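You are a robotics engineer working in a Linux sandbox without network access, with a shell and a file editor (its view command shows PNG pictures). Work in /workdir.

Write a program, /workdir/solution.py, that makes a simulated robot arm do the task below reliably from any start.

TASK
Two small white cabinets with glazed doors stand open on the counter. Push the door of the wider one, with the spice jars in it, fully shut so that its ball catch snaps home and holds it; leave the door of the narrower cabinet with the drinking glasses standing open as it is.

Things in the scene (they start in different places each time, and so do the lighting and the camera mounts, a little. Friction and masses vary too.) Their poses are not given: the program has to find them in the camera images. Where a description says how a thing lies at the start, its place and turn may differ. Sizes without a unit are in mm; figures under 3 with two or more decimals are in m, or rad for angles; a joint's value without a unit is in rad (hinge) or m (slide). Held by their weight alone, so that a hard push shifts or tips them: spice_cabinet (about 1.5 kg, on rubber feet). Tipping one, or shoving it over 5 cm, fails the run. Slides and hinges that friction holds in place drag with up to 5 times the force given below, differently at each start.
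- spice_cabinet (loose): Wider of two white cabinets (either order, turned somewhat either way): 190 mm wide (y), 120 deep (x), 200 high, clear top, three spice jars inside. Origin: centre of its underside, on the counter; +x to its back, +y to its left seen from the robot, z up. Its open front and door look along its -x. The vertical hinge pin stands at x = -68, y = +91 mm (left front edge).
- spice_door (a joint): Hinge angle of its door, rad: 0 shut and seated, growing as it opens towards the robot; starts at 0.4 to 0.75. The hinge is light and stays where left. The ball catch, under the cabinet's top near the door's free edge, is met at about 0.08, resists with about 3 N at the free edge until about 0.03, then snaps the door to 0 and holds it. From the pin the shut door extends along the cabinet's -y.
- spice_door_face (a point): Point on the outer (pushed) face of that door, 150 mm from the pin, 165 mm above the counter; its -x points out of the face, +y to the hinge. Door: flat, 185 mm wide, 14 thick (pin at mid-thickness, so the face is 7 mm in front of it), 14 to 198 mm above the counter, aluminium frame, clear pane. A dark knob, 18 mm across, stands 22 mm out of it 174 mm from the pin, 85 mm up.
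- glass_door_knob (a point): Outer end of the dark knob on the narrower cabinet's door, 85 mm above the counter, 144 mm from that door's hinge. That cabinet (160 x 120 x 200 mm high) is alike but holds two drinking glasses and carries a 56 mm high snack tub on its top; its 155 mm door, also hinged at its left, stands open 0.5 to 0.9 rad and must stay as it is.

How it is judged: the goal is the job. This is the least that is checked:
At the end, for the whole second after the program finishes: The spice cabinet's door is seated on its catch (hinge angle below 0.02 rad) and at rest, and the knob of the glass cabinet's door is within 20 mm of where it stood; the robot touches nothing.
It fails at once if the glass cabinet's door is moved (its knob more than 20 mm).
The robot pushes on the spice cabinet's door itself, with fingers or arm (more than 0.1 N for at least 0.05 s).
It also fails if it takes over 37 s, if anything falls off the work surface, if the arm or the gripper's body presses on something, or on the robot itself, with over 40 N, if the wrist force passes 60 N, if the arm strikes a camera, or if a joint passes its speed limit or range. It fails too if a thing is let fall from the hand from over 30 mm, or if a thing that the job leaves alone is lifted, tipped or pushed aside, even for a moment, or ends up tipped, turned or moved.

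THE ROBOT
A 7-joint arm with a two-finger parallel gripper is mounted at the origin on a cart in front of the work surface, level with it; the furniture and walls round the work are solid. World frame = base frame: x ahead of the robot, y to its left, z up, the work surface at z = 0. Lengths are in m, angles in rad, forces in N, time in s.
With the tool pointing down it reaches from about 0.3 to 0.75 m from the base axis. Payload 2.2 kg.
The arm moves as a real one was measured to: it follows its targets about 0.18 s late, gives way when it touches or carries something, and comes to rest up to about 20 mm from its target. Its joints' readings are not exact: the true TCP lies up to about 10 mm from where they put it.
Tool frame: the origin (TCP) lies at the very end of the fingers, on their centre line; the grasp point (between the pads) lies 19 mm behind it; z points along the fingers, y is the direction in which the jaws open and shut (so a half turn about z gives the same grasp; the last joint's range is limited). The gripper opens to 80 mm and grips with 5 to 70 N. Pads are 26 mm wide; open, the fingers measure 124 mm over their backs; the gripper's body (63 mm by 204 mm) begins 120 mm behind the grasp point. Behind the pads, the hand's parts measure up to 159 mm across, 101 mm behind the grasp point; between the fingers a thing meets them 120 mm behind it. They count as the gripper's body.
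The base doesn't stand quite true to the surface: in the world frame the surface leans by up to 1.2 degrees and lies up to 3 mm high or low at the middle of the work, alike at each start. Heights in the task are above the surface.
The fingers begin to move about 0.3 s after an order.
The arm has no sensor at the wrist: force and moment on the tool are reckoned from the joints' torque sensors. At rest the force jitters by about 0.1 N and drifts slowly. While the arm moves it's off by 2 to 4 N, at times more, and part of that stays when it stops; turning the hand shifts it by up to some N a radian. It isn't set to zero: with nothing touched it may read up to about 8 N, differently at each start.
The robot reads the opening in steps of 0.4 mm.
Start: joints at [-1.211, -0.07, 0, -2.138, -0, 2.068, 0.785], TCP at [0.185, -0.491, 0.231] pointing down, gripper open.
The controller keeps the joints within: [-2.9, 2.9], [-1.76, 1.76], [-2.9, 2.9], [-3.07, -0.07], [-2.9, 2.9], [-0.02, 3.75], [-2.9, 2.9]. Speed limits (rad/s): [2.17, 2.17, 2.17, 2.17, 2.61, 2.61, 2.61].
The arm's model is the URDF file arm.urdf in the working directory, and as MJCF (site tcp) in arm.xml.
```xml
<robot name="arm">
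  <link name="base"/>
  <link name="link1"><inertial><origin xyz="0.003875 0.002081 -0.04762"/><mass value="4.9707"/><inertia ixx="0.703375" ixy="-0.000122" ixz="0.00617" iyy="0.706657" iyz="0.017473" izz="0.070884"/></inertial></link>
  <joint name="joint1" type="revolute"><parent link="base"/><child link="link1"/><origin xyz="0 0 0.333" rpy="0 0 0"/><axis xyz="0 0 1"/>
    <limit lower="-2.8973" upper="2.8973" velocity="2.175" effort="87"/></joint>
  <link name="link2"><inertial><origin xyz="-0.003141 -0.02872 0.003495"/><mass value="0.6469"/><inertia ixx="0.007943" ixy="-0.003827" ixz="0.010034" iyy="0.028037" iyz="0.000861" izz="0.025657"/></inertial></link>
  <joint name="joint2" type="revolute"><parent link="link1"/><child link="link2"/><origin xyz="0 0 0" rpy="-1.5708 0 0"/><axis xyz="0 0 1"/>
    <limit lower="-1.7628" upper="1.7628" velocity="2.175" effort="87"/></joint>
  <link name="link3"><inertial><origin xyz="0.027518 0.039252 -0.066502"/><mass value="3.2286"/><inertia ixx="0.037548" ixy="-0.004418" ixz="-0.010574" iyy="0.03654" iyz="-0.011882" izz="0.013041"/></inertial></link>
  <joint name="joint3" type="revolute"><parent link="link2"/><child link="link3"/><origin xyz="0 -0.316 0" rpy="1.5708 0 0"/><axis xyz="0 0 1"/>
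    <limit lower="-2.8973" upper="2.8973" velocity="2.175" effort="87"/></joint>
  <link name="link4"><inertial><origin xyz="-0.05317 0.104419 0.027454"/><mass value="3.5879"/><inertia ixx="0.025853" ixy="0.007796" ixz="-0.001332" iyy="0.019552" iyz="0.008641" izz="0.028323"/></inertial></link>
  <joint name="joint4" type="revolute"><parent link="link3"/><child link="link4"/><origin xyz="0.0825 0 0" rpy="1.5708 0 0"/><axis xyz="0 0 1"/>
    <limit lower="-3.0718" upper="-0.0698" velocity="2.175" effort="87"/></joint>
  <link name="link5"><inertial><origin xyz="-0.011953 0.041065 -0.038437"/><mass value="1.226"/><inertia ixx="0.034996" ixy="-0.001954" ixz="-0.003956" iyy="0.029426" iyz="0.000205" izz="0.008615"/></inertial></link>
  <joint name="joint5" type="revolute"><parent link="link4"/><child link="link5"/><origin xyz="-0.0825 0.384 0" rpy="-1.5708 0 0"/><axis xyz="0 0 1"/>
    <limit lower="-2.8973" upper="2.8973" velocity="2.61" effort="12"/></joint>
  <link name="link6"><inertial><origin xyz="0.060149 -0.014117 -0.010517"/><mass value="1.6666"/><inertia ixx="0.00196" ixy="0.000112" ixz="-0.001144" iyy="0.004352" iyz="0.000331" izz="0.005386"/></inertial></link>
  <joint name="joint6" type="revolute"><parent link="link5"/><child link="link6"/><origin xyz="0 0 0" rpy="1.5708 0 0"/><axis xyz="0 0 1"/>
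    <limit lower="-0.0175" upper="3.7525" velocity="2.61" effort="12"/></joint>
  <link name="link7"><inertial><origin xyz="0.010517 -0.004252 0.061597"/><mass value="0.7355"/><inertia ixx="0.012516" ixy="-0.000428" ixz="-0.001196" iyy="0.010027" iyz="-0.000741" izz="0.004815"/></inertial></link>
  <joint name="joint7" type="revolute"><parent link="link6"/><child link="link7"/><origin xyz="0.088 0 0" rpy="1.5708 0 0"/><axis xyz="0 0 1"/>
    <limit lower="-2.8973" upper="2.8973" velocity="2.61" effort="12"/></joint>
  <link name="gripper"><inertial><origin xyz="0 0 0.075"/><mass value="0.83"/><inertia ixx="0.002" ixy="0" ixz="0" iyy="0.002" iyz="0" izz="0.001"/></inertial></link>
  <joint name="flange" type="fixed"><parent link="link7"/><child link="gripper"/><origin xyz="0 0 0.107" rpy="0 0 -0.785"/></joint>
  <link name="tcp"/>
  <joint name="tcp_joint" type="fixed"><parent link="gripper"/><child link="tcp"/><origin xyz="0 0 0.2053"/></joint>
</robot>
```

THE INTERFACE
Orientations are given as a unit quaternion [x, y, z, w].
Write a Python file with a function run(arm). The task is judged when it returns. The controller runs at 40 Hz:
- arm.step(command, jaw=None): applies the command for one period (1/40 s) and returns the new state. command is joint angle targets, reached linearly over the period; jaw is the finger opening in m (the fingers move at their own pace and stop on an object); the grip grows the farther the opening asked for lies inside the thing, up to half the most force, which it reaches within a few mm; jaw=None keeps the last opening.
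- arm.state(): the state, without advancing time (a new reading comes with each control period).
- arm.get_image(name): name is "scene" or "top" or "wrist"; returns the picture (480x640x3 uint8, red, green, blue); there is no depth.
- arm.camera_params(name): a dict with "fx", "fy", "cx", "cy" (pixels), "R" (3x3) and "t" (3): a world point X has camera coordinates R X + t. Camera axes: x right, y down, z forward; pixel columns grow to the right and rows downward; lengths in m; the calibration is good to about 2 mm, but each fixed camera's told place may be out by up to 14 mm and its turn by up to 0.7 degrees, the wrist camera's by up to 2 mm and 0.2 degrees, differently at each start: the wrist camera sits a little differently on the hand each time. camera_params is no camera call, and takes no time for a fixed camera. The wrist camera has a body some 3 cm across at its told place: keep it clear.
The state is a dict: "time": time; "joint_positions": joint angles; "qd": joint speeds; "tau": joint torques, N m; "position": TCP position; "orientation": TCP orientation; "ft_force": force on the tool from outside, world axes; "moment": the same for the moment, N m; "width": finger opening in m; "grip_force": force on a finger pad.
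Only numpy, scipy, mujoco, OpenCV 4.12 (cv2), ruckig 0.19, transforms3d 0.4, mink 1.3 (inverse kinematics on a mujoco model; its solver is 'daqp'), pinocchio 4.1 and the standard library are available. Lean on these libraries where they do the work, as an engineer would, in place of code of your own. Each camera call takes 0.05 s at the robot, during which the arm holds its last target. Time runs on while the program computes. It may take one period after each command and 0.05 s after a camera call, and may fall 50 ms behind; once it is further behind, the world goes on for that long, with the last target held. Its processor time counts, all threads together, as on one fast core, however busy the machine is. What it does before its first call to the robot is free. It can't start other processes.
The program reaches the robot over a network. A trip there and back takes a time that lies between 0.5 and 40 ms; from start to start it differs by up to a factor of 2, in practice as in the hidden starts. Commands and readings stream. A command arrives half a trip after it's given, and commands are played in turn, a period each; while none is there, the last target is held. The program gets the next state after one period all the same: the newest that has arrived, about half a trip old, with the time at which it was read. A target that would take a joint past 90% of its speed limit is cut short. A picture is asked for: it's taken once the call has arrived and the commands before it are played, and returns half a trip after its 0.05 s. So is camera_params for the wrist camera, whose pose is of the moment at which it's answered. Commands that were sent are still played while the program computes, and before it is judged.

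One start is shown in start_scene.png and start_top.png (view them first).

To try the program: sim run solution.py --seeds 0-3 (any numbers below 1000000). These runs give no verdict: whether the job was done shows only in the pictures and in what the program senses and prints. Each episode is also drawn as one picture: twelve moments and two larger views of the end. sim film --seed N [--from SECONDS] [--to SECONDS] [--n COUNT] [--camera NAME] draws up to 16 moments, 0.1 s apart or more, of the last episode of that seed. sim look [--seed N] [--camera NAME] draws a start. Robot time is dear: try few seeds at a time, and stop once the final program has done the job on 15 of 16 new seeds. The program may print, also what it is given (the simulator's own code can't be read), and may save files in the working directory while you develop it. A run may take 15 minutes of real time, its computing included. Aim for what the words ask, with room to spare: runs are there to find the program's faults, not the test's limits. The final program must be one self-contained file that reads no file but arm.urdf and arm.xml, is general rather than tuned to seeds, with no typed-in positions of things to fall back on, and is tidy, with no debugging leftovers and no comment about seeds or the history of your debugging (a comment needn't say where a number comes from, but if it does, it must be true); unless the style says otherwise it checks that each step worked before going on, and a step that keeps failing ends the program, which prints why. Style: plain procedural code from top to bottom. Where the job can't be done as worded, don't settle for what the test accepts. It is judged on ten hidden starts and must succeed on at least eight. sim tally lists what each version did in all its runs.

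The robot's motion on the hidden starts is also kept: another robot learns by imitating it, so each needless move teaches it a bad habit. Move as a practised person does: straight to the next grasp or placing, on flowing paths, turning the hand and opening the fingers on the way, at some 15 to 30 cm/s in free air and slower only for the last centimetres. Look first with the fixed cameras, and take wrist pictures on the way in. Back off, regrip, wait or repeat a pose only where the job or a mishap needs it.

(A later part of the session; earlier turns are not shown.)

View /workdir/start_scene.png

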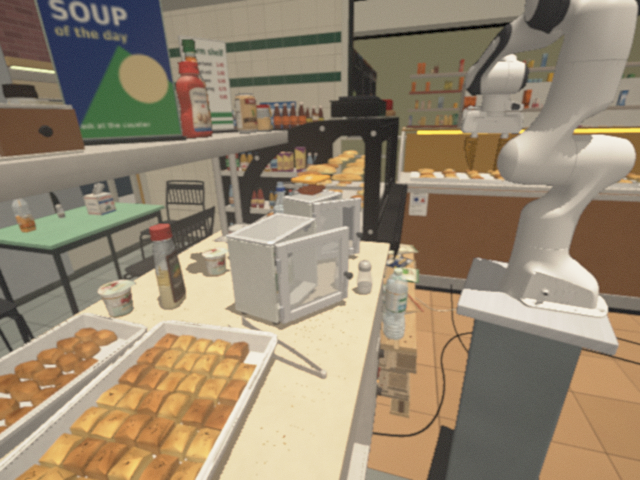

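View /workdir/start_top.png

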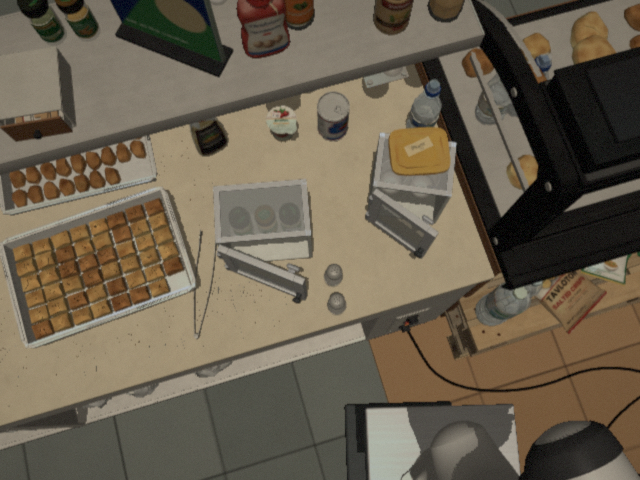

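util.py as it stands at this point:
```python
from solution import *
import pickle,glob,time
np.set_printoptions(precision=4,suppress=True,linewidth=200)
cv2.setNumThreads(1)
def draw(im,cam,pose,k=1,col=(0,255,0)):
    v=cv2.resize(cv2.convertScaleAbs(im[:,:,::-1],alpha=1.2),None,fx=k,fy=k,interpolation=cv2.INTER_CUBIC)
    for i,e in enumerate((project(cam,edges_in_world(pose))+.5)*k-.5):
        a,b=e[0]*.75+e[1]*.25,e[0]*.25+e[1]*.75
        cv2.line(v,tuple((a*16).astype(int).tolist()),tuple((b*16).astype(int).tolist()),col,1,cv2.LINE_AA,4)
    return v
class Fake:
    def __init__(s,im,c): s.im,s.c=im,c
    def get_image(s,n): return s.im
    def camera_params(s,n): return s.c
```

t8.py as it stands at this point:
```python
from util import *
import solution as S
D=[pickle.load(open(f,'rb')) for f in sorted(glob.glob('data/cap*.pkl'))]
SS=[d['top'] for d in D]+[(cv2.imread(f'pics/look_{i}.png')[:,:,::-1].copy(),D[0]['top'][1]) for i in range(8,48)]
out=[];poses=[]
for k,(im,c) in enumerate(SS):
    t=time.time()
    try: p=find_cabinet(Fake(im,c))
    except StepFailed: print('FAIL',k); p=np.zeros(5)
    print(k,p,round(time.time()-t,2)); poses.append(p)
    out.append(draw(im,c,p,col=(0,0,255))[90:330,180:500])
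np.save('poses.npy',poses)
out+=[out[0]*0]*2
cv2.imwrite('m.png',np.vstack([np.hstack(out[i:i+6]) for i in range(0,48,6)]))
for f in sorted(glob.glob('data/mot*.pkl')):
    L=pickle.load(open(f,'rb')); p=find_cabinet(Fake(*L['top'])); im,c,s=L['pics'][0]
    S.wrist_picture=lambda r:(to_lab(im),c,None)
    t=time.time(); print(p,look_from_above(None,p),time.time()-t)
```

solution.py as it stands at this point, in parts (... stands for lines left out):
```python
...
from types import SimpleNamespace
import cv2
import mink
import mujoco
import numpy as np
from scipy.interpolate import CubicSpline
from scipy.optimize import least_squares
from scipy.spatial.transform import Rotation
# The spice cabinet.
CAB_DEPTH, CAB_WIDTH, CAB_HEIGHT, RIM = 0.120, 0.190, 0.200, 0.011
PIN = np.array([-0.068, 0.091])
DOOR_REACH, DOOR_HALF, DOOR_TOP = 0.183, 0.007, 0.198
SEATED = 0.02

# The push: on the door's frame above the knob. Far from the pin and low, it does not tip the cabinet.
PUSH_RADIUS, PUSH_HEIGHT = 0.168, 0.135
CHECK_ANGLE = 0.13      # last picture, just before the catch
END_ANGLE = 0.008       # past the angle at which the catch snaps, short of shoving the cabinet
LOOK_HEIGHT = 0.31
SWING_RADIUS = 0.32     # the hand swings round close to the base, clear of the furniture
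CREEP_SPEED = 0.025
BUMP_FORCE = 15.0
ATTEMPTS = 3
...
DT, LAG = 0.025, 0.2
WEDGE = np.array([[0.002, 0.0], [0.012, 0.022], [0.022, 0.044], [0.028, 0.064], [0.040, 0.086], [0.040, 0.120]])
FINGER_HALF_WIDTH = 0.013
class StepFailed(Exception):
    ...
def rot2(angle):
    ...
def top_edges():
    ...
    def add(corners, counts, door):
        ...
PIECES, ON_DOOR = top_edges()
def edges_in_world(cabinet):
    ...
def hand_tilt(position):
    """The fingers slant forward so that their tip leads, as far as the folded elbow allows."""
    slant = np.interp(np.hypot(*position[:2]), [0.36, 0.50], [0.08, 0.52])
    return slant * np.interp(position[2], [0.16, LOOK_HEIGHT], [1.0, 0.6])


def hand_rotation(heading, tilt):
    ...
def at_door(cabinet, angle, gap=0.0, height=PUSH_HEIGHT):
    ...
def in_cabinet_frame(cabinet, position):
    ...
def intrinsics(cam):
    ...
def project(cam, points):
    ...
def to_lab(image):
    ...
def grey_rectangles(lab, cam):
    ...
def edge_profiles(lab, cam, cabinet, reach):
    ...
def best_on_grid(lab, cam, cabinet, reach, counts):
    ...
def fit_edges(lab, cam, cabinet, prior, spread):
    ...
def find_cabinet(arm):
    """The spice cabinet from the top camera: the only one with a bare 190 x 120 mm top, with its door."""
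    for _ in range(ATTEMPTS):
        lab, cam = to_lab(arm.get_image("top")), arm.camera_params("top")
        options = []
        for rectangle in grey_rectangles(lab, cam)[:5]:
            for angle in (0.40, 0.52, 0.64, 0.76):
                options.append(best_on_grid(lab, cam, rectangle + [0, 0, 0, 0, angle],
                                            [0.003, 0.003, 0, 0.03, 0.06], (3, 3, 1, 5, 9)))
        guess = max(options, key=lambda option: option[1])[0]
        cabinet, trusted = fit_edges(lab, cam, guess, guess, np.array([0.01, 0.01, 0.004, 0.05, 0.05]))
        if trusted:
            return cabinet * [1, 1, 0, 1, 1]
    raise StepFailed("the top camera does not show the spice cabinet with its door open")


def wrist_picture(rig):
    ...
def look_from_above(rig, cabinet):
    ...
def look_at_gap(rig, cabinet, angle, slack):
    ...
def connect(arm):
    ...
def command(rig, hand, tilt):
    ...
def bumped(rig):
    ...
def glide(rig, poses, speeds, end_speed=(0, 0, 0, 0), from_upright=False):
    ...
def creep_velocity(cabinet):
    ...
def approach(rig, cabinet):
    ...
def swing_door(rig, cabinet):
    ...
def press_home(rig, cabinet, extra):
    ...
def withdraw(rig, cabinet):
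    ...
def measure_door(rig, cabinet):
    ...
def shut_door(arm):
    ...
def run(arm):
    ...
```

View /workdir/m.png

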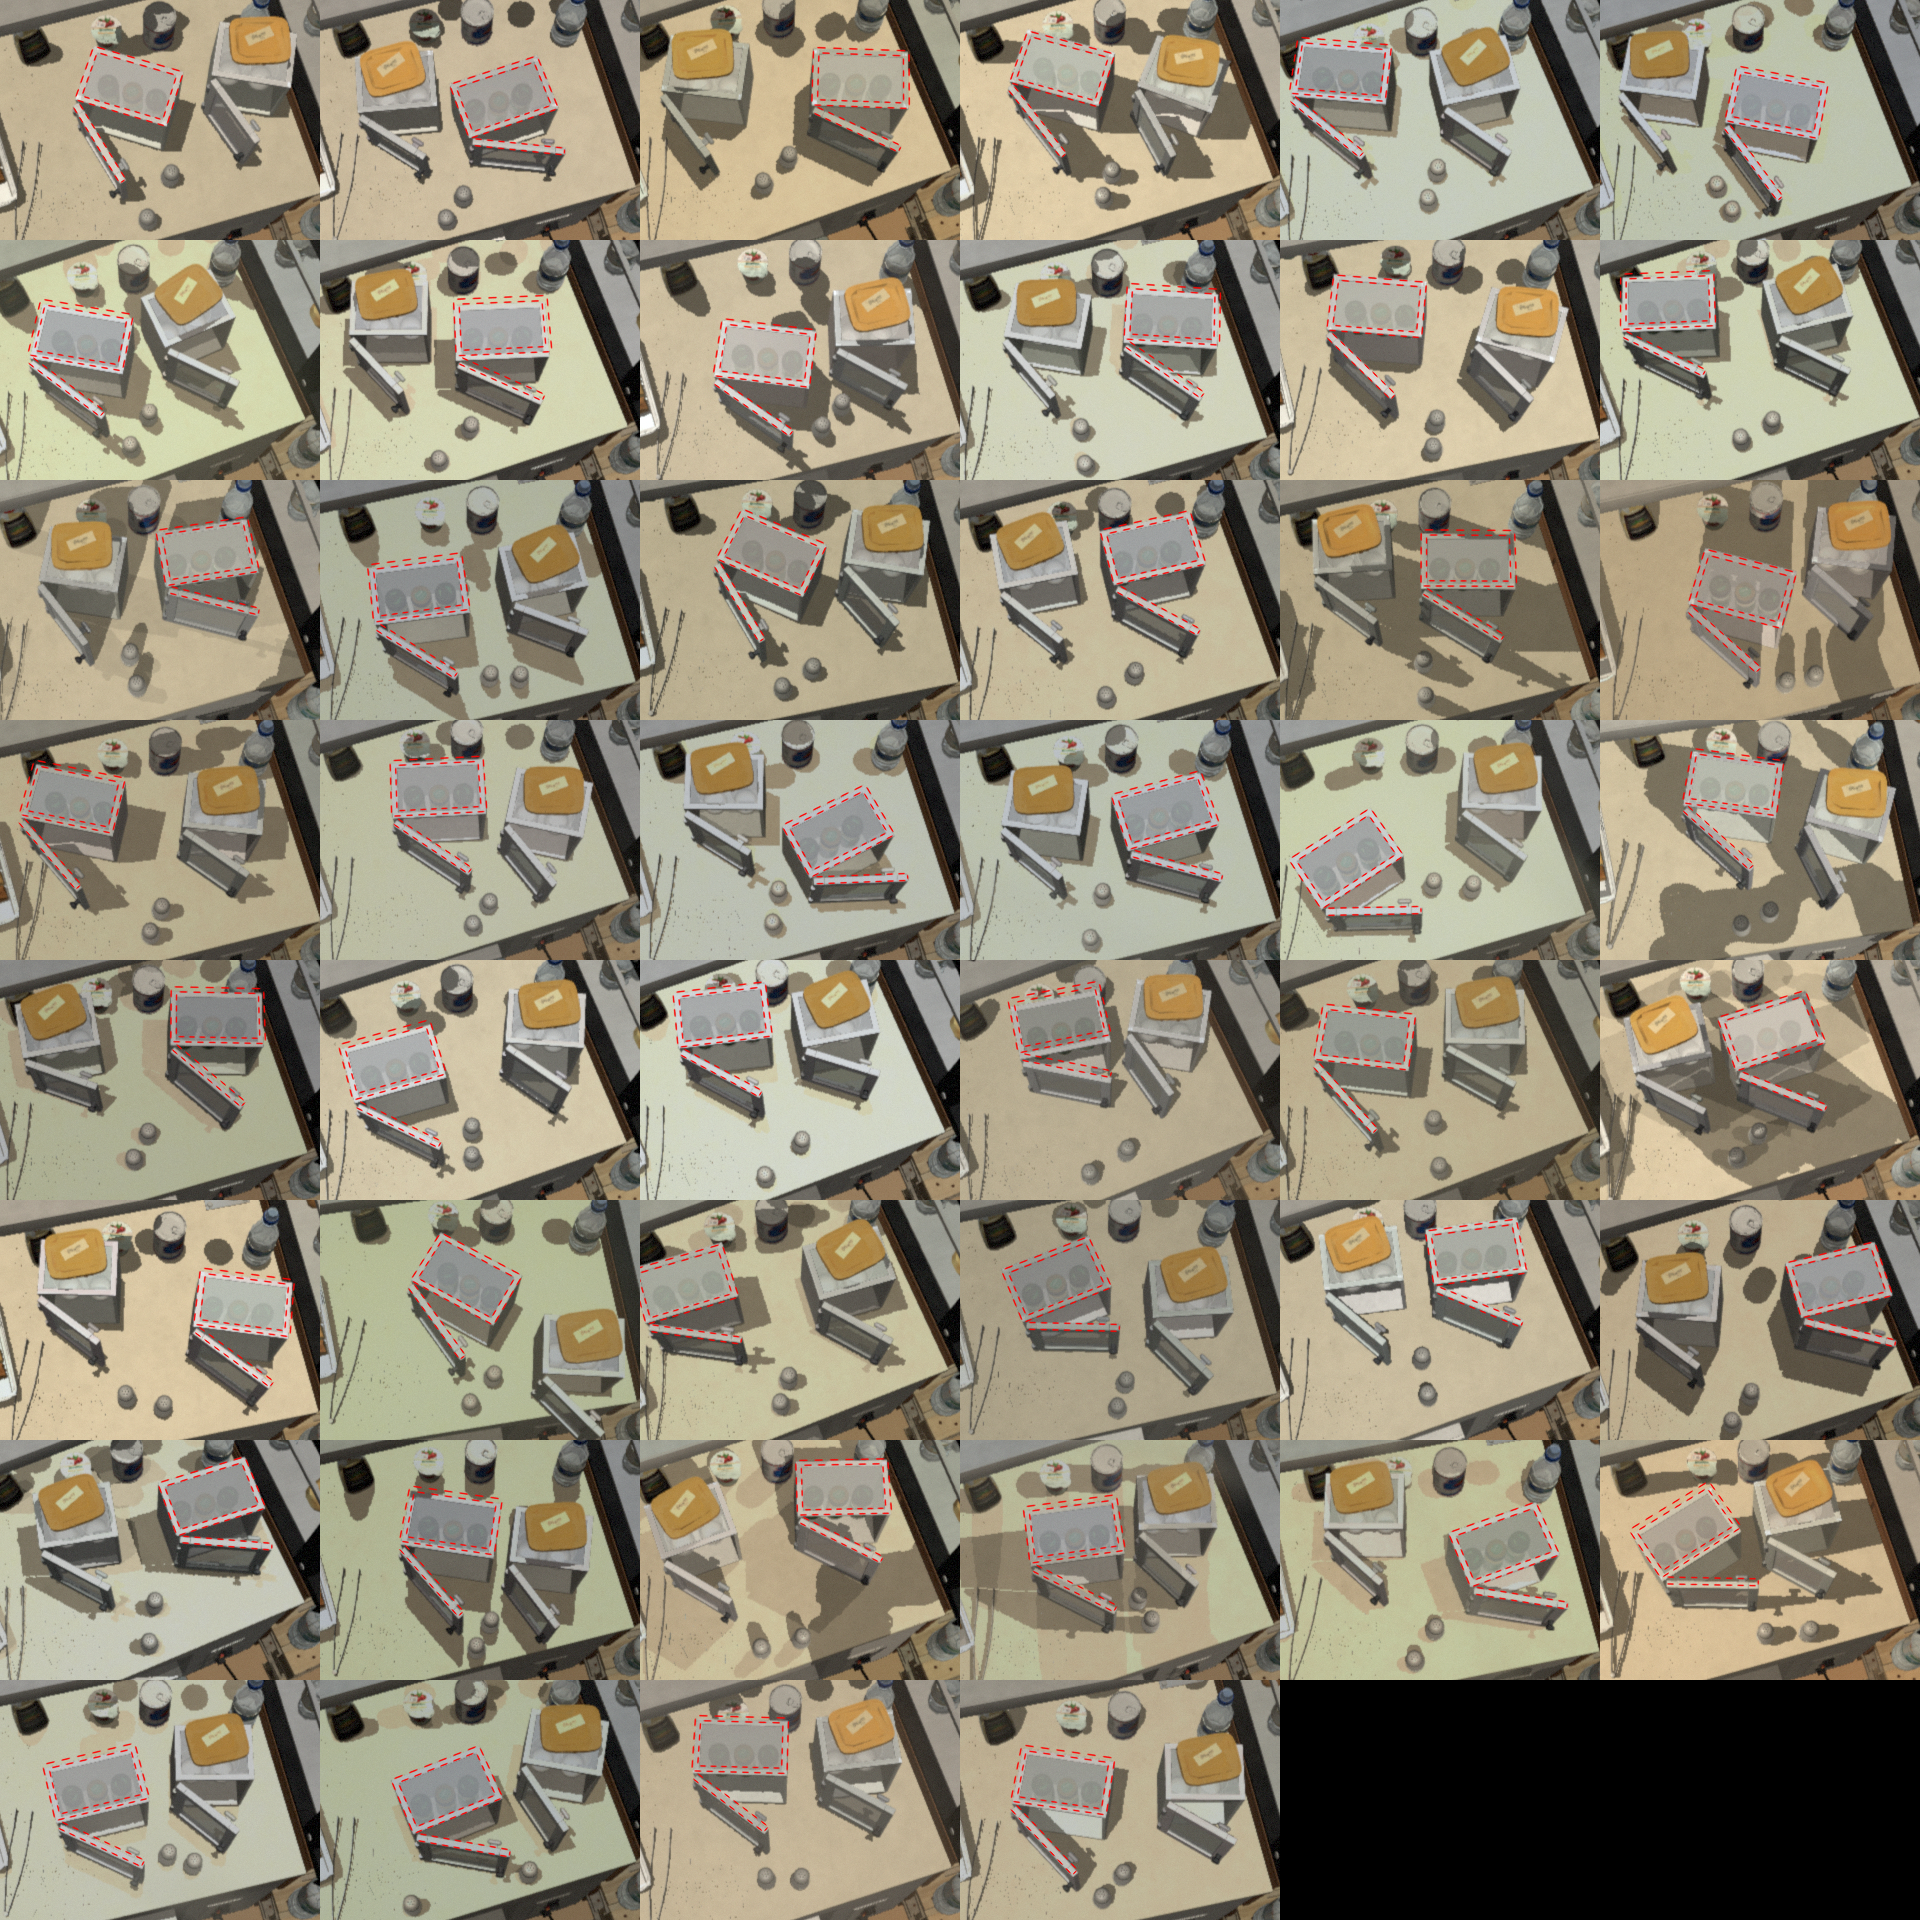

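```bash
cd /workdir; sed -i 's/np.array(\[0.01, 0.01, 0.004, 0.05, 0.05\])/np.array([0.01, 0.01, 0.0001, 0.05, 0.05])/; s/return cabinet \* \[1, 1, 0, 1, 1\]/return cabinet/' solution.py
cat > t9.py <<'E'
from util import *
import solution as S
D=pickle.load(open(sorted(glob.glob('data/cap*.pkl'))[0],'rb'))
m=mujoco.MjModel.from_xml_path('arm.xml')
class A:
    def __init__(s): s.q=D['state']['joint_positions'].copy(); s.t=0; s.c=mink.Configuration(m); s.log=[]
    def camera_params(s,n): return D[n][1]
    def state(s):
        s.c.update(s.q); T=s.c.get_transform_frame_to_world('tcp','site').as_matrix(); s.T=T
        return dict(time=s.t,joint_positions=s.q.copy(),position=T[:3,3],ft_force=np.zeros(3))
    def step(s,c,jaw=None):
        s.q=s.q+(c-s.q)*.12; s.t+=DT; r=s.state(); s.log.append((s.q.copy(),s.T)); return r
a0=np.array([.42,-.16]);u=np.array([.963,.27]);n=np.array([-.27,.963])
body=np.array([[x,y,z] for x in(-.032,.032) for y in(-.102,0,.102) for z in(-.139,-.21)]+[[.095,.017,-.185],[0,0,0]])
for p in list(np.load('poses.npy'))+[np.array([.56,.05,0,-.3,.75]),np.array([.55,.1,0,.5,.75])]:
    S.find_cabinet=lambda a:p; S.look_from_above=lambda r,c:(p,True); S.look_at_gap=lambda r,c,an,s:(np.r_[p[:4],0],True,None); S.print=lambda *a:0
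    a=A(); shut_door(a); q=np.array([l[0] for l in a.log]); T=np.array([l[1] for l in a.log])
    B=np.einsum('tij,bj->tbi',T[:,:3,:3],body)+T[:,None,:3,3]
    du=-(B[...,:2]-a0)@u; dn=(B[...,:2]-a0)@n; dz=B[...,2]-.41
    cl=np.linalg.norm(np.maximum(np.stack([du,dn,dz]),0),axis=0).min()
    v=np.linalg.norm(np.diff(T[:,:3,3],axis=0),axis=1)/DT
    print(p.round(2),'T %.1f q4 %.2f q6 %.2f q5 %.2f q7 %.2f qd %.2f vmax %.2f case %.3f zmin %.3f bodyz %.3f zmax %.3f'%(a.t,q[:,3].min(),q[:,5].max(),abs(q[:,4]).max(),abs(q[:,6]).max(),abs(np.diff(q,axis=0)).max()/DT,v.max(),cl,T[:,2,3].min(),B[:,:-1,2].min(),T[:,2,3].max()))
E
OMP_NUM_THREADS=1 python t8.py | grep -E "FAIL|^27 |True|False"; OMP_NUM_THREADS=1 python t9.py
```

```text
FAIL 6
FAIL 13
27 [0.6714 0.3309 0.     0.1842 0.4074] 0.5
FAIL 45
[0.5802 0.1517 0.     0.3352 0.4433] (array([ 0.5827,  0.1498, -0.0012,  0.3362,  0.4513]), True) 0.06260347366333008
[ 0.6554  0.318   0.     -0.3214  0.6393] (array([ 0.6503,  0.3064,  0.0056, -0.3361,  0.6312]), True) 0.06238412857055664
[ 0.6522  0.3787 -0.     -0.1803  0.5825] (array([ 0.6751,  0.3742,  0.005 , -0.1717,  0.5885]), True) 0.05166149139404297
[ 0.62  0.28  0.   -0.32  0.73] T 8.6 q4 -2.55 q6 2.65 q5 0.88 q7 1.21 qd 1.05 vmax 0.32 case 0.069 zmin 0.135 bodyz 0.205 zmax 0.339
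[0.58 0.15 0.   0.34 0.44] T 6.9 q4 -2.87 q6 3.08 q5 0.83 q7 1.75 qd 1.40 vmax 0.31 case 0.061 zmin 0.135 bodyz 0.205 zmax 0.327
[ 0.58  0.08 -0.   -0.12  0.41] T 6.8 q4 -2.85 q6 3.06 q5 0.55 q7 0.78 qd 0.99 vmax 0.32 case 0.063 zmin 0.135 bodyz 0.210 zmax 0.326
[ 0.66  0.32  0.   -0.32  0.64] T 8.6 q4 -2.55 q6 2.59 q5 0.83 q7 1.14 qd 1.03 vmax 0.32 case 0.073 zmin 0.135 bodyz 0.205 zmax 0.343
[ 0.65  0.38 -0.   -0.18  0.58] T 8.6 q4 -2.56 q6 2.64 q5 0.82 q7 1.03 qd 1.03 vmax 0.32 case 0.077 zmin 0.135 bodyz 0.205 zmax 0.344
[ 0.57  0.16 -0.   -0.25  0.75] T 8.2 q4 -2.77 q6 2.83 q5 0.78 q7 0.78 qd 1.03 vmax 0.32 case 0.069 zmin 0.135 bodyz 0.214 zmax 0.331
[0. 0. 0. 0. 0.] T 6.3 q4 -2.99 q6 2.07 q5 0.77 q7 2.81 qd 2.51 vmax 0.30 case 0.212 zmin 0.160 bodyz 0.279 zmax 0.327
[ 0.61  0.17 -0.    0.02  0.47] T 7.2 q4 -2.78 q6 3.09 q5 0.87 q7 0.78 qd 1.01 vmax 0.32 case 0.067 zmin 0.135 bodyz 0.205 zmax 0.330
[ 0.56  0.28 -0.   -0.15  0.48] T 7.7 q4 -2.66 q6 2.77 q5 0.95 q7 0.87 qd 1.05 vmax 0.32 case 0.074 zmin 0.135 bodyz 0.205 zmax 0.334
[ 0.63  0.11 -0.   -0.09  0.55] T 7.3 q4 -2.76 q6 3.07 q5 0.91 q7 0.78 qd 1.01 vmax 0.31 case 0.067 zmin 0.135 bodyz 0.205 zmax 0.330
[ 0.67  0.34  0.   -0.11  0.7 ] T 8.6 q4 -2.56 q6 2.75 q5 0.85 q7 1.01 qd 1.04 vmax 0.32 case 0.079 zmin 0.135 bodyz 0.205 zmax 0.342
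[ 0.67  0.4  -0.    0.02  0.49] T 8.3 q4 -2.56 q6 2.78 q5 0.82 q7 0.79 qd 1.03 vmax 0.32 case 0.072 zmin 0.135 bodyz 0.205 zmax 0.344
[ 0.65  0.12 -0.    0.14  0.41] T 6.9 q4 -2.80 q6 3.14 q5 0.63 q7 1.19 qd 1.22 vmax 0.31 case 0.065 zmin 0.135 bodyz 0.205 zmax 0.331
[0. 0. 0. 0. 0.] T 6.3 q4 -2.99 q6 2.07 q5 0.77 q7 2.81 qd 2.51 vmax 0.30 case 0.212 zmin 0.160 bodyz 0.279 zmax 0.327
[ 0.65  0.27 -0.   -0.45  0.62] T 8.4 q4 -2.55 q6 2.54 q5 0.83 q7 1.20 qd 1.04 vmax 0.32 case 0.072 zmin 0.135 bodyz 0.205 zmax 0.341
[ 0.66  0.15 -0.    0.21  0.74] T 7.8 q4 -2.79 q6 3.13 q5 0.79 q7 1.31 qd 1.27 vmax 0.31 case 0.065 zmin 0.135 bodyz 0.205 zmax 0.330
[ 0.63  0.16 -0.   -0.03  0.55] T 7.4 q4 -2.75 q6 3.06 q5 0.93 q7 0.78 qd 1.02 vmax 0.32 case 0.068 zmin 0.135 bodyz 0.205 zmax 0.331
[ 0.57  0.25  0.   -0.29  0.48] T 7.7 q4 -2.63 q6 2.70 q5 0.93 q7 0.96 qd 1.04 vmax 0.32 case 0.073 zmin 0.135 bodyz 0.205 zmax 0.334
[ 0.64  0.39 -0.   -0.24  0.64] T 8.8 q4 -2.55 q6 2.58 q5 0.81 q7 1.13 qd 1.03 vmax 0.32 case 0.072 zmin 0.135 bodyz 0.205 zmax 0.344
[ 0.66  0.3  -0.    0.03  0.65] T 8.2 q4 -2.56 q6 2.92 q5 0.91 q7 0.83 qd 1.04 vmax 0.32 case 0.073 zmin 0.135 bodyz 0.205 zmax 0.338
[ 0.56  0.14 -0.    0.45  0.44] T 6.7 q4 -2.85 q6 2.98 q5 0.94 q7 2.02 qd 1.14 vmax 0.31 case 0.060 zmin 0.135 bodyz 0.205 zmax 0.327
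[ 0.61  0.13 -0.    0.26  0.55] T 7.1 q4 -2.87 q6 3.12 q5 0.76 q7 1.65 qd 1.19 vmax 0.31 case 0.062 zmin 0.135 bodyz 0.205 zmax 0.327
[ 0.52  0.4  -0.    0.57  0.58] T 8.0 q4 -2.80 q6 3.14 q5 0.77 q7 0.97 qd 1.03 vmax 0.32 case 0.064 zmin 0.135 bodyz 0.205 zmax 0.334
[ 0.67  0.27 -0.   -0.17  0.59] T 8.1 q4 -2.56 q6 2.80 q5 0.89 q7 0.95 qd 1.03 vmax 0.32 case 0.077 zmin 0.135 bodyz 0.205 zmax 0.339
[ 0.68  0.1  -0.   -0.05  0.69] T 7.7 q4 -2.71 q6 3.09 q5 0.94 q7 0.78 qd 1.01 vmax 0.31 case 0.068 zmin 0.135 bodyz 0.205 zmax 0.331
[ 0.59  0.39 -0.    0.26  0.73] T 8.5 q4 -2.58 q6 2.99 q5 0.94 q7 0.83 qd 1.05 vmax 0.32 case 0.073 zmin 0.135 bodyz 0.205 zmax 0.337
[ 0.69  0.37 -0.    0.1   0.63] T 8.5 q4 -2.56 q6 2.88 q5 0.85 q7 0.78 qd 1.02 vmax 0.32 case 0.071 zmin 0.135 bodyz 0.205 zmax 0.342
[0.67 0.33 0.   0.18 0.41] T 7.8 q4 -2.57 q6 2.99 q5 0.85 q7 0.78 qd 1.01 vmax 0.32 case 0.065 zmin 0.135 bodyz 0.205 zmax 0.340
[ 0.64  0.36 -0.   -0.14  0.73] T 8.9 q4 -2.55 q6 2.69 q5 0.84 q7 1.10 qd 1.04 vmax 0.32 case 0.073 zmin 0.135 bodyz 0.205 zmax 0.342
[ 0.65  0.19 -0.    0.3   0.71] T 7.8 q4 -2.79 q6 3.13 q5 0.79 q7 1.40 qd 1.36 vmax 0.32 case 0.065 zmin 0.135 bodyz 0.205 zmax 0.331
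[ 0.58  0.05 -0.   -0.16  0.51] T 7.0 q4 -2.85 q6 3.05 q5 0.46 q7 0.78 qd 0.98 vmax 0.32 case 0.063 zmin 0.135 bodyz 0.211 zmax 0.325
[ 0.64  0.24 -0.   -0.54  0.44] T 7.8 q4 -2.55 q6 2.50 q5 0.82 q7 1.18 qd 1.04 vmax 0.32 case 0.074 zmin 0.135 bodyz 0.205 zmax 0.339
[0.63 0.45 0.   0.29 0.45] T 8.2 q4 -2.57 q6 2.93 q5 0.84 q7 0.78 qd 1.03 vmax 0.32 case 0.066 zmin 0.135 bodyz 0.205 zmax 0.343
[0.64 0.34 0.   0.38 0.43] T 7.7 q4 -2.59 q6 3.07 q5 0.76 q7 0.78 qd 1.06 vmax 0.32 case 0.063 zmin 0.135 bodyz 0.205 zmax 0.338
[0.69 0.14 0.   0.12 0.55] T 7.5 q4 -2.68 q6 3.10 q5 0.83 q7 0.95 qd 1.12 vmax 0.31 case 0.065 zmin 0.135 bodyz 0.205 zmax 0.334
[0.63 0.06 0.   0.23 0.5 ] T 6.8 q4 -2.85 q6 3.10 q5 0.84 q7 1.83 qd 1.33 vmax 0.30 case 0.045 zmin 0.135 bodyz 0.205 zmax 0.328
[ 0.68  0.11 -0.    0.3   0.4 ] T 7.0 q4 -2.68 q6 3.09 q5 0.71 q7 1.70 qd 0.93 vmax 0.30 case 0.064 zmin 0.135 bodyz 0.205 zmax 0.334
[ 0.63  0.27 -0.   -0.18  0.7 ] T 8.4 q4 -2.55 q6 2.78 q5 0.91 q7 1.09 qd 1.05 vmax 0.32 case 0.075 zmin 0.135 bodyz 0.205 zmax 0.337
[ 0.7   0.12 -0.   -0.    0.5 ] T 7.4 q4 -2.63 q6 3.07 q5 0.89 q7 0.78 qd 1.08 vmax 0.31 case 0.066 zmin 0.135 bodyz 0.205 zmax 0.334
[ 0.61  0.31 -0.    0.11  0.6 ] T 8.0 q4 -2.63 q6 2.98 q5 0.95 q7 0.78 qd 1.05 vmax 0.32 case 0.073 zmin 0.135 bodyz 0.205 zmax 0.335
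[ 0.58  0.09 -0.    0.33  0.52] T 6.8 q4 -2.87 q6 3.00 q5 0.93 q7 1.98 qd 1.20 vmax 0.31 case 0.059 zmin 0.135 bodyz 0.205 zmax 0.325
[ 0.61  0.36 -0.    0.57  0.6 ] T 8.0 q4 -2.71 q6 3.11 q5 0.70 q7 1.38 qd 1.26 vmax 0.32 case 0.063 zmin 0.135 bodyz 0.205 zmax 0.336
[ 0.58  0.34 -0.    0.22  0.68] T 8.3 q4 -2.67 q6 3.02 q5 0.95 q7 0.78 qd 1.04 vmax 0.32 case 0.072 zmin 0.135 bodyz 0.205 zmax 0.335
[ 0.57  0.28 -0.    0.37  0.58] T 7.6 q4 -2.83 q6 3.14 q5 0.64 q7 1.01 qd 1.02 vmax 0.32 case 0.065 zmin 0.135 bodyz 0.205 zmax 0.331
[ 0.66  0.33 -0.   -0.06  0.62] T 8.4 q4 -2.56 q6 2.81 q5 0.87 q7 0.92 qd 1.04 vmax 0.32 case 0.076 zmin 0.135 bodyz 0.205 zmax 0.341
[0. 0. 0. 0. 0.] T 6.3 q4 -2.99 q6 2.07 q5 0.77 q7 2.81 qd 2.51 vmax 0.30 case 0.212 zmin 0.160 bodyz 0.279 zmax 0.327
[ 0.56  0.05  0.   -0.3   0.75] T 7.9 q4 -2.84 q6 2.86 q5 0.44 q7 0.78 qd 1.00 vmax 0.32 case 0.078 zmin 0.135 bodyz 0.224 zmax 0.326
[0.55 0.1  0.   0.5  0.75] T 7.3 q4 -2.86 q6 2.87 q5 0.96 q7 2.19 qd 1.16 vmax 0.32 case 0.056 zmin 0.135 bodyz 0.205 zmax 0.322
```

```bash
cd /workdir; sed -i 's/np.array(\[0.01, 0.01, 0.0001, 0.05, 0.05\])/np.array([0.01, 0.01, 0.004, 0.05, 0.05])/; s/^            return cabinet$/            return cabinet * [1, 1, 0, 1, 1]/; s/0.168, 0.135/0.168, 0.150/; s/\[0.08, 0.52\]/[0.08, 0.50]/; s/\[0.16, LOOK_HEIGHT\]/[0.17, LOOK_HEIGHT]/' solution.py
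cat > an.py <<'E'
from util import *
import sys
fs=sorted(glob.glob('data/run*.pkl'))[-int(sys.argv[1]):]; verbose=len(sys.argv)>2
rows=[]
for f in fs:
    L=pickle.load(open(f,'rb')); print(f); row=[]
    for F in L['fits']:
        p,ok=F['out']; msg=''
        if F['tcp'] is not None:
            msg='finger-door gap mm %.1f lateral %.1f height %.1f'%(*(1000*(in_cabinet_frame(p,at_door(p,p[4]))-in_cabinet_frame(p,F['tcp']))),1000*(F['tcp'][2]-p[2]))
            row.append(draw(F['img'],F['cam'],p,col=(0,255,0) if ok else (0,0,255)))
        print('  ',F['n'],p,ok,msg)
    rows.append(np.hstack((row+[row[0]*0]*3)[:3]))
    if len(L['fits'])<3: continue
    cab=L['fits'][2]['out'][0]; n=L['fits'][2]['n']; home=in_cabinet_frame(cab,at_door(cab,0))
    X=np.array([in_cabinet_frame(cab,s[4]['position'])-home for s in L['s']])*1000
    print('   deepest mm',X[n:,0].max().round(1))
    if verbose:
      for i in range(n-40,len(X),2):
        h,tilt,q,e,s=L['s'][i]
        print('   %d %.2f'%(i,s['time']),((in_cabinet_frame(cab,h)-home)*1000).round(1),X[i].round(1),'z %.3f'%s['position'][2],'F',(rot2(-cab[3])@s['ft_force'][:2]).round(1),s['ft_force'][2].round(1))
cv2.imwrite('m.png',np.vstack(rows))
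E
cat solution.py dev.py > d.py; sim run d.py --seeds 2-3; python an.py 2 v
```

View /workdir/m.png

```text
seed 2: ran (9.82 s, 0.15 s of it while the program computed)
  peaks (forces smoothed over 0.04 s; joint_speed as a share of its limit): {'wrist_N': 3.58, 'joint_speed': 0.5}
  printed:
    spice cabinet at (0.652, 0.311), yaw -0.32, door 0.63 rad
    push 1: door at -0.001 rad
    /workdir/data/run1799221450.05.pkl
seed 3: ran (8.39 s, 0.14 s of it while the program computed)
  peaks (forces smoothed over 0.04 s; joint_speed as a share of its limit): {'wrist_N': 4.77, 'joint_speed': 0.47}
  printed:
    spice cabinet at (0.584, 0.154), yaw 0.35, door 0.45 rad
    push 1: door at 0.004 rad
    /workdir/data/run1799221444.55.pkl
seed 2 drawn, picture: /workdir/pics/film_11_2.png
seed 3 drawn, picture: /workdir/pics/film_11_3.png
2 run
data/run1799221444.55.pkl
   0 [0.5791 0.152  0.0038 0.3351 0.4418] True 
   112 [0.5836 0.1539 0.0009 0.3491 0.4465] True finger-door gap mm 30.2 lateral 0.4 height 319.2
   195 [0.5792 0.1598 0.0003 0.3456 0.1509] True finger-door gap mm -0.1 lateral 4.7 height 150.5
   268 [ 0.5822  0.1565 -0.0034  0.3544  0.004 ] True finger-door gap mm 47.3 lateral -8.6 height 222.9
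   deepest mm 2.3
   155 4.17 [-77.9  17. ] [-87.5  22.2] z 0.168 F [-0.6 -0.9] -0.1
   157 4.22 [-74.7  15.4] [-84.7  21.6] z 0.163 F [-0.3 -0.9] 0.3
   159 4.27 [-71.3  13.7] [-81.4  20.8] z 0.159 F [ 0.2 -0.9] -0.2
   161 4.32 [-67.8  11.9] [-77.9  19.8] z 0.155 F [-1.3 -0.2] -0.7
   163 4.37 [-64.2  10.1] [-74.4  18.6] z 0.153 F [-2.  -1.1] 0.1
   165 4.42 [-60.7   8.3] [-70.9  17. ] z 0.152 F [-2.7 -0.1] 0.6
   167 4.47 [-57.1   6.7] [-67.5  15. ] z 0.152 F [-2.5 -0.4] 0.6
   169 4.52 [-53.7   5.2] [-64.3  12.7] z 0.152 F [-2.4 -0.5] 0.9
   171 4.57 [-50.4   3.9] [-61.4  10.2] z 0.153 F [-2.  -0.9] 0.2
   173 4.62 [-47.2   2.7] [-58.7   8. ] z 0.154 F [-1.  -0.6] 0.6
   175 4.67 [-44.1   1.6] [-56.3   5.7] z 0.155 F [-1.1  0.3] 0.1
   177 4.72 [-41.    0.6] [-54.2   3.2] z 0.155 F [-1.7  0.3] 0.4
   179 4.77 [-38.   -0.3] [-52.4   1. ] z 0.155 F [-2.3  0.2] 0.2
   181 4.82 [-35.1  -1.2] [-50.2  -0.4] z 0.154 F [-1.8  0.8] 1.0
   183 4.87 [-32.1  -2.1] [-47.6  -0.8] z 0.153 F [-1.6  0.1] 0.9
   185 4.92 [-29.4  -2.8] [-44.6  -0.5] z 0.152 F [-2.5 -0.7] -0.0
   187 4.97 [-26.8  -3.5] [-41.4   0.4] z 0.151 F [-2.8 -0.3] -1.2
   189 5.02 [-24.5  -4. ] [-37.7   1.1] z 0.150 F [-2.  -0.7] -1.5
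   191 5.07 [-22.5  -4.4] [-33.3   0.8] z 0.150 F [-0.1 -1.6] -0.7
   193 5.12 [-20.8  -4.6] [-28.8  -0.5] z 0.151 F [ 0.1 -1.8] -0.7
   195 5.22 [-19.5  -4.5] [-20.5  -3. ] z 0.151 F [ 0.4 -0.6] -1.8
   197 5.28 [-18.3  -4.2] [-17.9  -3.9] z 0.151 F [0.  0.1] -1.7
   199 5.33 [-17.1  -3.9] [-16.1  -4.4] z 0.151 F [ 0.7 -0.5] -0.7
   201 5.38 [-15.9  -3.6] [-15.5  -4.7] z 0.150 F [ 0.3 -0.7] -1.1
   203 5.42 [-14.7  -3.3] [-15.8  -4.8] z 0.150 F [ 0.4 -0.8] -1.2
   205 5.47 [-13.4  -3. ] [-16.2  -4.7] z 0.150 F [ 0.5 -1. ] -1.1
   207 5.53 [-12.2  -2.7] [-16.5  -4.6] z 0.149 F [ 0.7 -1. ] -1.4
   209 5.58 [-11.   -2.4] [-16.4  -4.3] z 0.150 F [ 0.7 -0.9] -1.1
   211 5.62 [-9.8 -2. ] [-15.9  -4.1] z 0.150 F [ 0.8 -1.3] -1.5
   213 5.67 [-8.6 -1.7] [-15.1  -3.7] z 0.151 F [ 0.5 -1.6] -0.8
   215 5.72 [-7.4 -1.4] [-14.   -3.4] z 0.152 F [ 0.4 -1.8] -0.5
   217 5.78 [-6.2 -1.1] [-13.2  -3. ] z 0.152 F [-2.2 -3.4] 0.1
   219 5.83 [-5.  -0.8] [-12.9  -3. ] z 0.152 F [-2.6 -2.5] 1.2
   221 5.88 [-3.8 -0.5] [-12.4  -3. ] z 0.152 F [-3.  -2.3] 0.6
   223 5.92 [-2.5 -0.2] [-11.5  -3.1] z 0.151 F [-3.2 -2.3] -0.1
   225 5.97 [-1.3  0.1] [-10.2  -3.1] z 0.151 F [-2.3 -2.9] -0.3
   227 6.03 [-0.1  0.4] [-8.4 -2.9] z 0.151 F [-1.9 -1.7] -0.5
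   229 6.08 [1.1 0.7] [-6.1 -2.2] z 0.151 F [-0.6 -1.4] -0.4
   231 6.12 [2.3 1. ] [-3.2 -0.9] z 0.151 F [ 0.1 -0.5] -0.6
   233 6.17 [0.5 1. ] [0.1 0.6] z 0.151 F [ 0.9 -0.4] 0.4
   235 6.22 [-2.1  1. ] [2.  1.5] z 0.151 F [-3.8 -1.9] 1.7
   237 6.28 [-5.6  0.9] [2.3 1.6] z 0.150 F [-4.  -2.1] 2.6
   239 6.33 [-9.6  0.8] [2.1 2. ] z 0.149 F [-0.6 -1.8] 1.2
   241 6.38 [-14.1   0.7] [2.  2.2] z 0.150 F [ 0.4 -1.3] -0.0
   243 6.42 [-18.8   0.6] [2.  2.5] z 0.151 F [ 0.5 -1.3] -0.3
   245 6.47 [-23.5   0.5] [1.6 2.5] z 0.154 F [ 1.1 -0.9] -0.3
   247 6.53 [-28.2   0.4] [0.1 2. ] z 0.158 F [ 1.3 -0.4] 0.0
   249 6.58 [-32.6   0.3] [-4.   1.3] z 0.163 F [ 2.  -0.2] 0.9
   251 6.62 [-36.6   0.2] [-10.9   0.3] z 0.169 F [2.5 0.2] 1.4
   253 6.67 [-40.    0.1] [-19.6  -0.8] z 0.174 F [ 0.6 -1.2] 1.2
   255 6.72 [-42.7   0.1] [-28.6  -1.8] z 0.180 F [ 0.4 -1.3] -0.1
   257 6.78 [-44.4   0. ] [-36.3  -1.9] z 0.187 F [-0.8 -2.3] 0.1
   259 6.83 [-45.  -0.] [-41.8  -1.1] z 0.195 F [-2.4 -2.2] -1.3
   261 6.88 [-45.  -0.] [-44.8   0.6] z 0.204 F [-1.7 -1.6] -0.3
   263 6.92 [-45.  -0.] [-45.9   2.3] z 0.212 F [-1.8 -0.2] 0.2
   265 6.97 [-45.  -0.] [-46.    3.2] z 0.217 F [-1.8 -0.9] 1.4
   267 7.03 [-45.  -0.] [-45.6   3.4] z 0.220 F [-1.4 -1.8] 2.2
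data/run1799221450.05.pkl
   0 [ 0.6528  0.3175  0.0068 -0.324   0.6339] True 
   163 [ 0.6517  0.3114  0.0076 -0.3239  0.6272] True finger-door gap mm 14.9 lateral -11.2 height 310.9
   261 [ 0.643   0.3158  0.0044 -0.3221  0.1428] True finger-door gap mm -3.7 lateral 0.2 height 154.2
   325 [ 0.6444  0.3134  0.0054 -0.3212 -0.0008] True finger-door gap mm 46.4 lateral 2.2 height 217.4
   deepest mm 4.5
   221 5.83 [-69.8  23.2] [-75.7  34.2] z 0.157 F [-2.  -0.4] -4.0
   223 5.88 [-66.3  21.1] [-72.5  32. ] z 0.157 F [-2.  -0.3] -4.6
   225 5.92 [-62.8  19.1] [-70.   29.8] z 0.157 F [-3.2  0.4] -4.9
   227 5.97 [-59.4  17.3] [-68.   27.5] z 0.158 F [-3.1  0.9] -5.1
   229 6.03 [-55.9  15.6] [-66.1  24.9] z 0.158 F [-2.5  1.4] -5.5
   231 6.08 [-52.6  14. ] [-64.1  22.3] z 0.160 F [-3.3  1.3] -5.4
   233 6.12 [-49.4  12.6] [-61.8  19.7] z 0.160 F [-2.9  1.1] -5.2
   235 6.17 [-46.3  11.3] [-59.   17.3] z 0.161 F [-2.4  1.3] -5.3
   237 6.22 [-43.2  10. ] [-55.9  15. ] z 0.161 F [-1.8  0.8] -5.0
   239 6.28 [-40.2   8.9] [-52.5  13. ] z 0.161 F [-0.8 -0.5] -6.1
   241 6.33 [-37.1   7.8] [-48.9  11.3] z 0.160 F [-0.1 -0.5] -6.1
   243 6.38 [-34.1   6.8] [-45.5   9.7] z 0.159 F [-1.2 -0.4] -6.5
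   245 6.42 [-31.1   5.7] [-42.2   8.3] z 0.159 F [-1.4  0.1] -6.2
   247 6.47 [-28.1   4.8] [-39.1   7.3] z 0.159 F [-3.  -0.7] -6.7
   249 6.53 [-25.1   3.9] [-36.2   6.4] z 0.158 F [-3.1 -1.5] -6.7
   251 6.58 [-22.4   3.1] [-33.4   5.8] z 0.158 F [-2.9 -0.9] -6.5
   253 6.62 [-19.8   2.5] [-30.7   5.3] z 0.158 F [-3.6 -0.3] -6.1
   255 6.67 [-17.5   2. ] [-28.    4.8] z 0.158 F [-3.2 -0.2] -6.3
   257 6.72 [-15.4   1.6] [-25.3   4.2] z 0.159 F [-2.4  0.5] -6.9
   259 6.78 [-13.8   1.4] [-22.7   3.5] z 0.159 F [-1.4  0.3] -6.6
   261 6.88 [-12.5   1.3] [-17.5   1.5] z 0.159 F [-1.2  0.8] -5.6
   263 6.93 [-11.2   1.1] [-15.7   0.6] z 0.159 F [-1.8  0.5] -5.9
   265 6.98 [-10.   1.] [-14.5   0.1] z 0.159 F [-1.8  0.2] -5.6
   267 7.03 [-8.7  0.9] [-13.9   0. ] z 0.159 F [-2.3 -0. ] -5.4
   269 7.08 [-7.5  0.7] [-13.5   0.5] z 0.159 F [-2.5 -0.3] -5.7
   271 7.13 [-6.2  0.6] [-13.2   1.1] z 0.159 F [-2.7  0.2] -5.3
   273 7.18 [-5.   0.5] [-12.6   1.7] z 0.160 F [-3.6  0.1] -4.8
   275 7.23 [-3.8  0.3] [-11.6   1.9] z 0.159 F [-4.2 -0.2] -5.1
   277 7.28 [-2.5  0.2] [-10.1   1.6] z 0.159 F [-4.3 -0.1] -4.6
   279 7.33 [-1.3  0.1] [-8.4  1.3] z 0.159 F [-7.5  0.1] -4.0
   281 7.38 [-0.  -0.1] [-7.4  1.2] z 0.159 F [-7.   0.9] -4.2
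   283 7.43 [ 1.2 -0.2] [-6.5  1. ] z 0.159 F [-6.4  0.9] -4.0
   285 7.48 [ 2.5 -0.3] [-5.5  0.9] z 0.159 F [-6.8  1. ] -5.0
   287 7.53 [ 3.7 -0.5] [-4.2  0.7] z 0.159 F [-5.6  0.6] -5.0
   289 7.58 [ 4.9 -0.6] [-2.5  0.4] z 0.159 F [-5.2  0.7] -5.0
   291 7.63 [ 3.1 -0.6] [-0.5 -0.2] z 0.158 F [-4.4  0.2] -5.7
   293 7.68 [ 0.2 -0.6] [ 2.  -1.3] z 0.158 F [-3.2 -0.6] -6.3
   295 7.73 [-3.6 -0.5] [ 4.2 -2.5] z 0.157 F [-6.  -0.7] -5.4
   297 7.78 [-8.1 -0.5] [ 4.5 -2.5] z 0.157 F [-6.2 -1.4] -5.7
   299 7.83 [-13.   -0.4] [ 3.4 -1.7] z 0.157 F [-2.6 -1.2] -7.2
   301 7.88 [-18.2  -0.4] [1.8 0.2] z 0.158 F [-2.  -1.3] -7.7
   303 7.93 [-23.4  -0.3] [-0.5  2.5] z 0.160 F [-1.3 -1.3] -7.5
   305 7.98 [-28.5  -0.2] [-4.6  4.3] z 0.164 F [-0.8 -1.2] -7.0
   307 8.03 [-33.3  -0.2] [-10.5   5.2] z 0.170 F [-0.9  0.3] -7.8
   309 8.08 [-37.5  -0.1] [-17.7   5.5] z 0.177 F [-2.2  1.1] -5.7
   311 8.13 [-41.   -0.1] [-25.5   5.3] z 0.187 F [-2.8  0.4] -5.7
   313 8.18 [-43.5  -0. ] [-32.5   4.8] z 0.198 F [-3. -0.] -5.8
   315 8.23 [-44.8  -0. ] [-37.9   4. ] z 0.209 F [-4.1 -0.1] -5.1
   317 8.28 [-45.   0.] [-41.4   2.9] z 0.218 F [-3.6 -0.5] -4.2
   319 8.33 [-45.   0.] [-43.    1.4] z 0.225 F [-2.7  0. ] -4.4
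   321 8.38 [-45.   0.] [-43.4  -0.2] z 0.227 F [-2.3  0.1] -3.4
   323 8.43 [-45.   0.] [-43.8  -2.4] z 0.226 F [-0.8  0.4] -4.8
```

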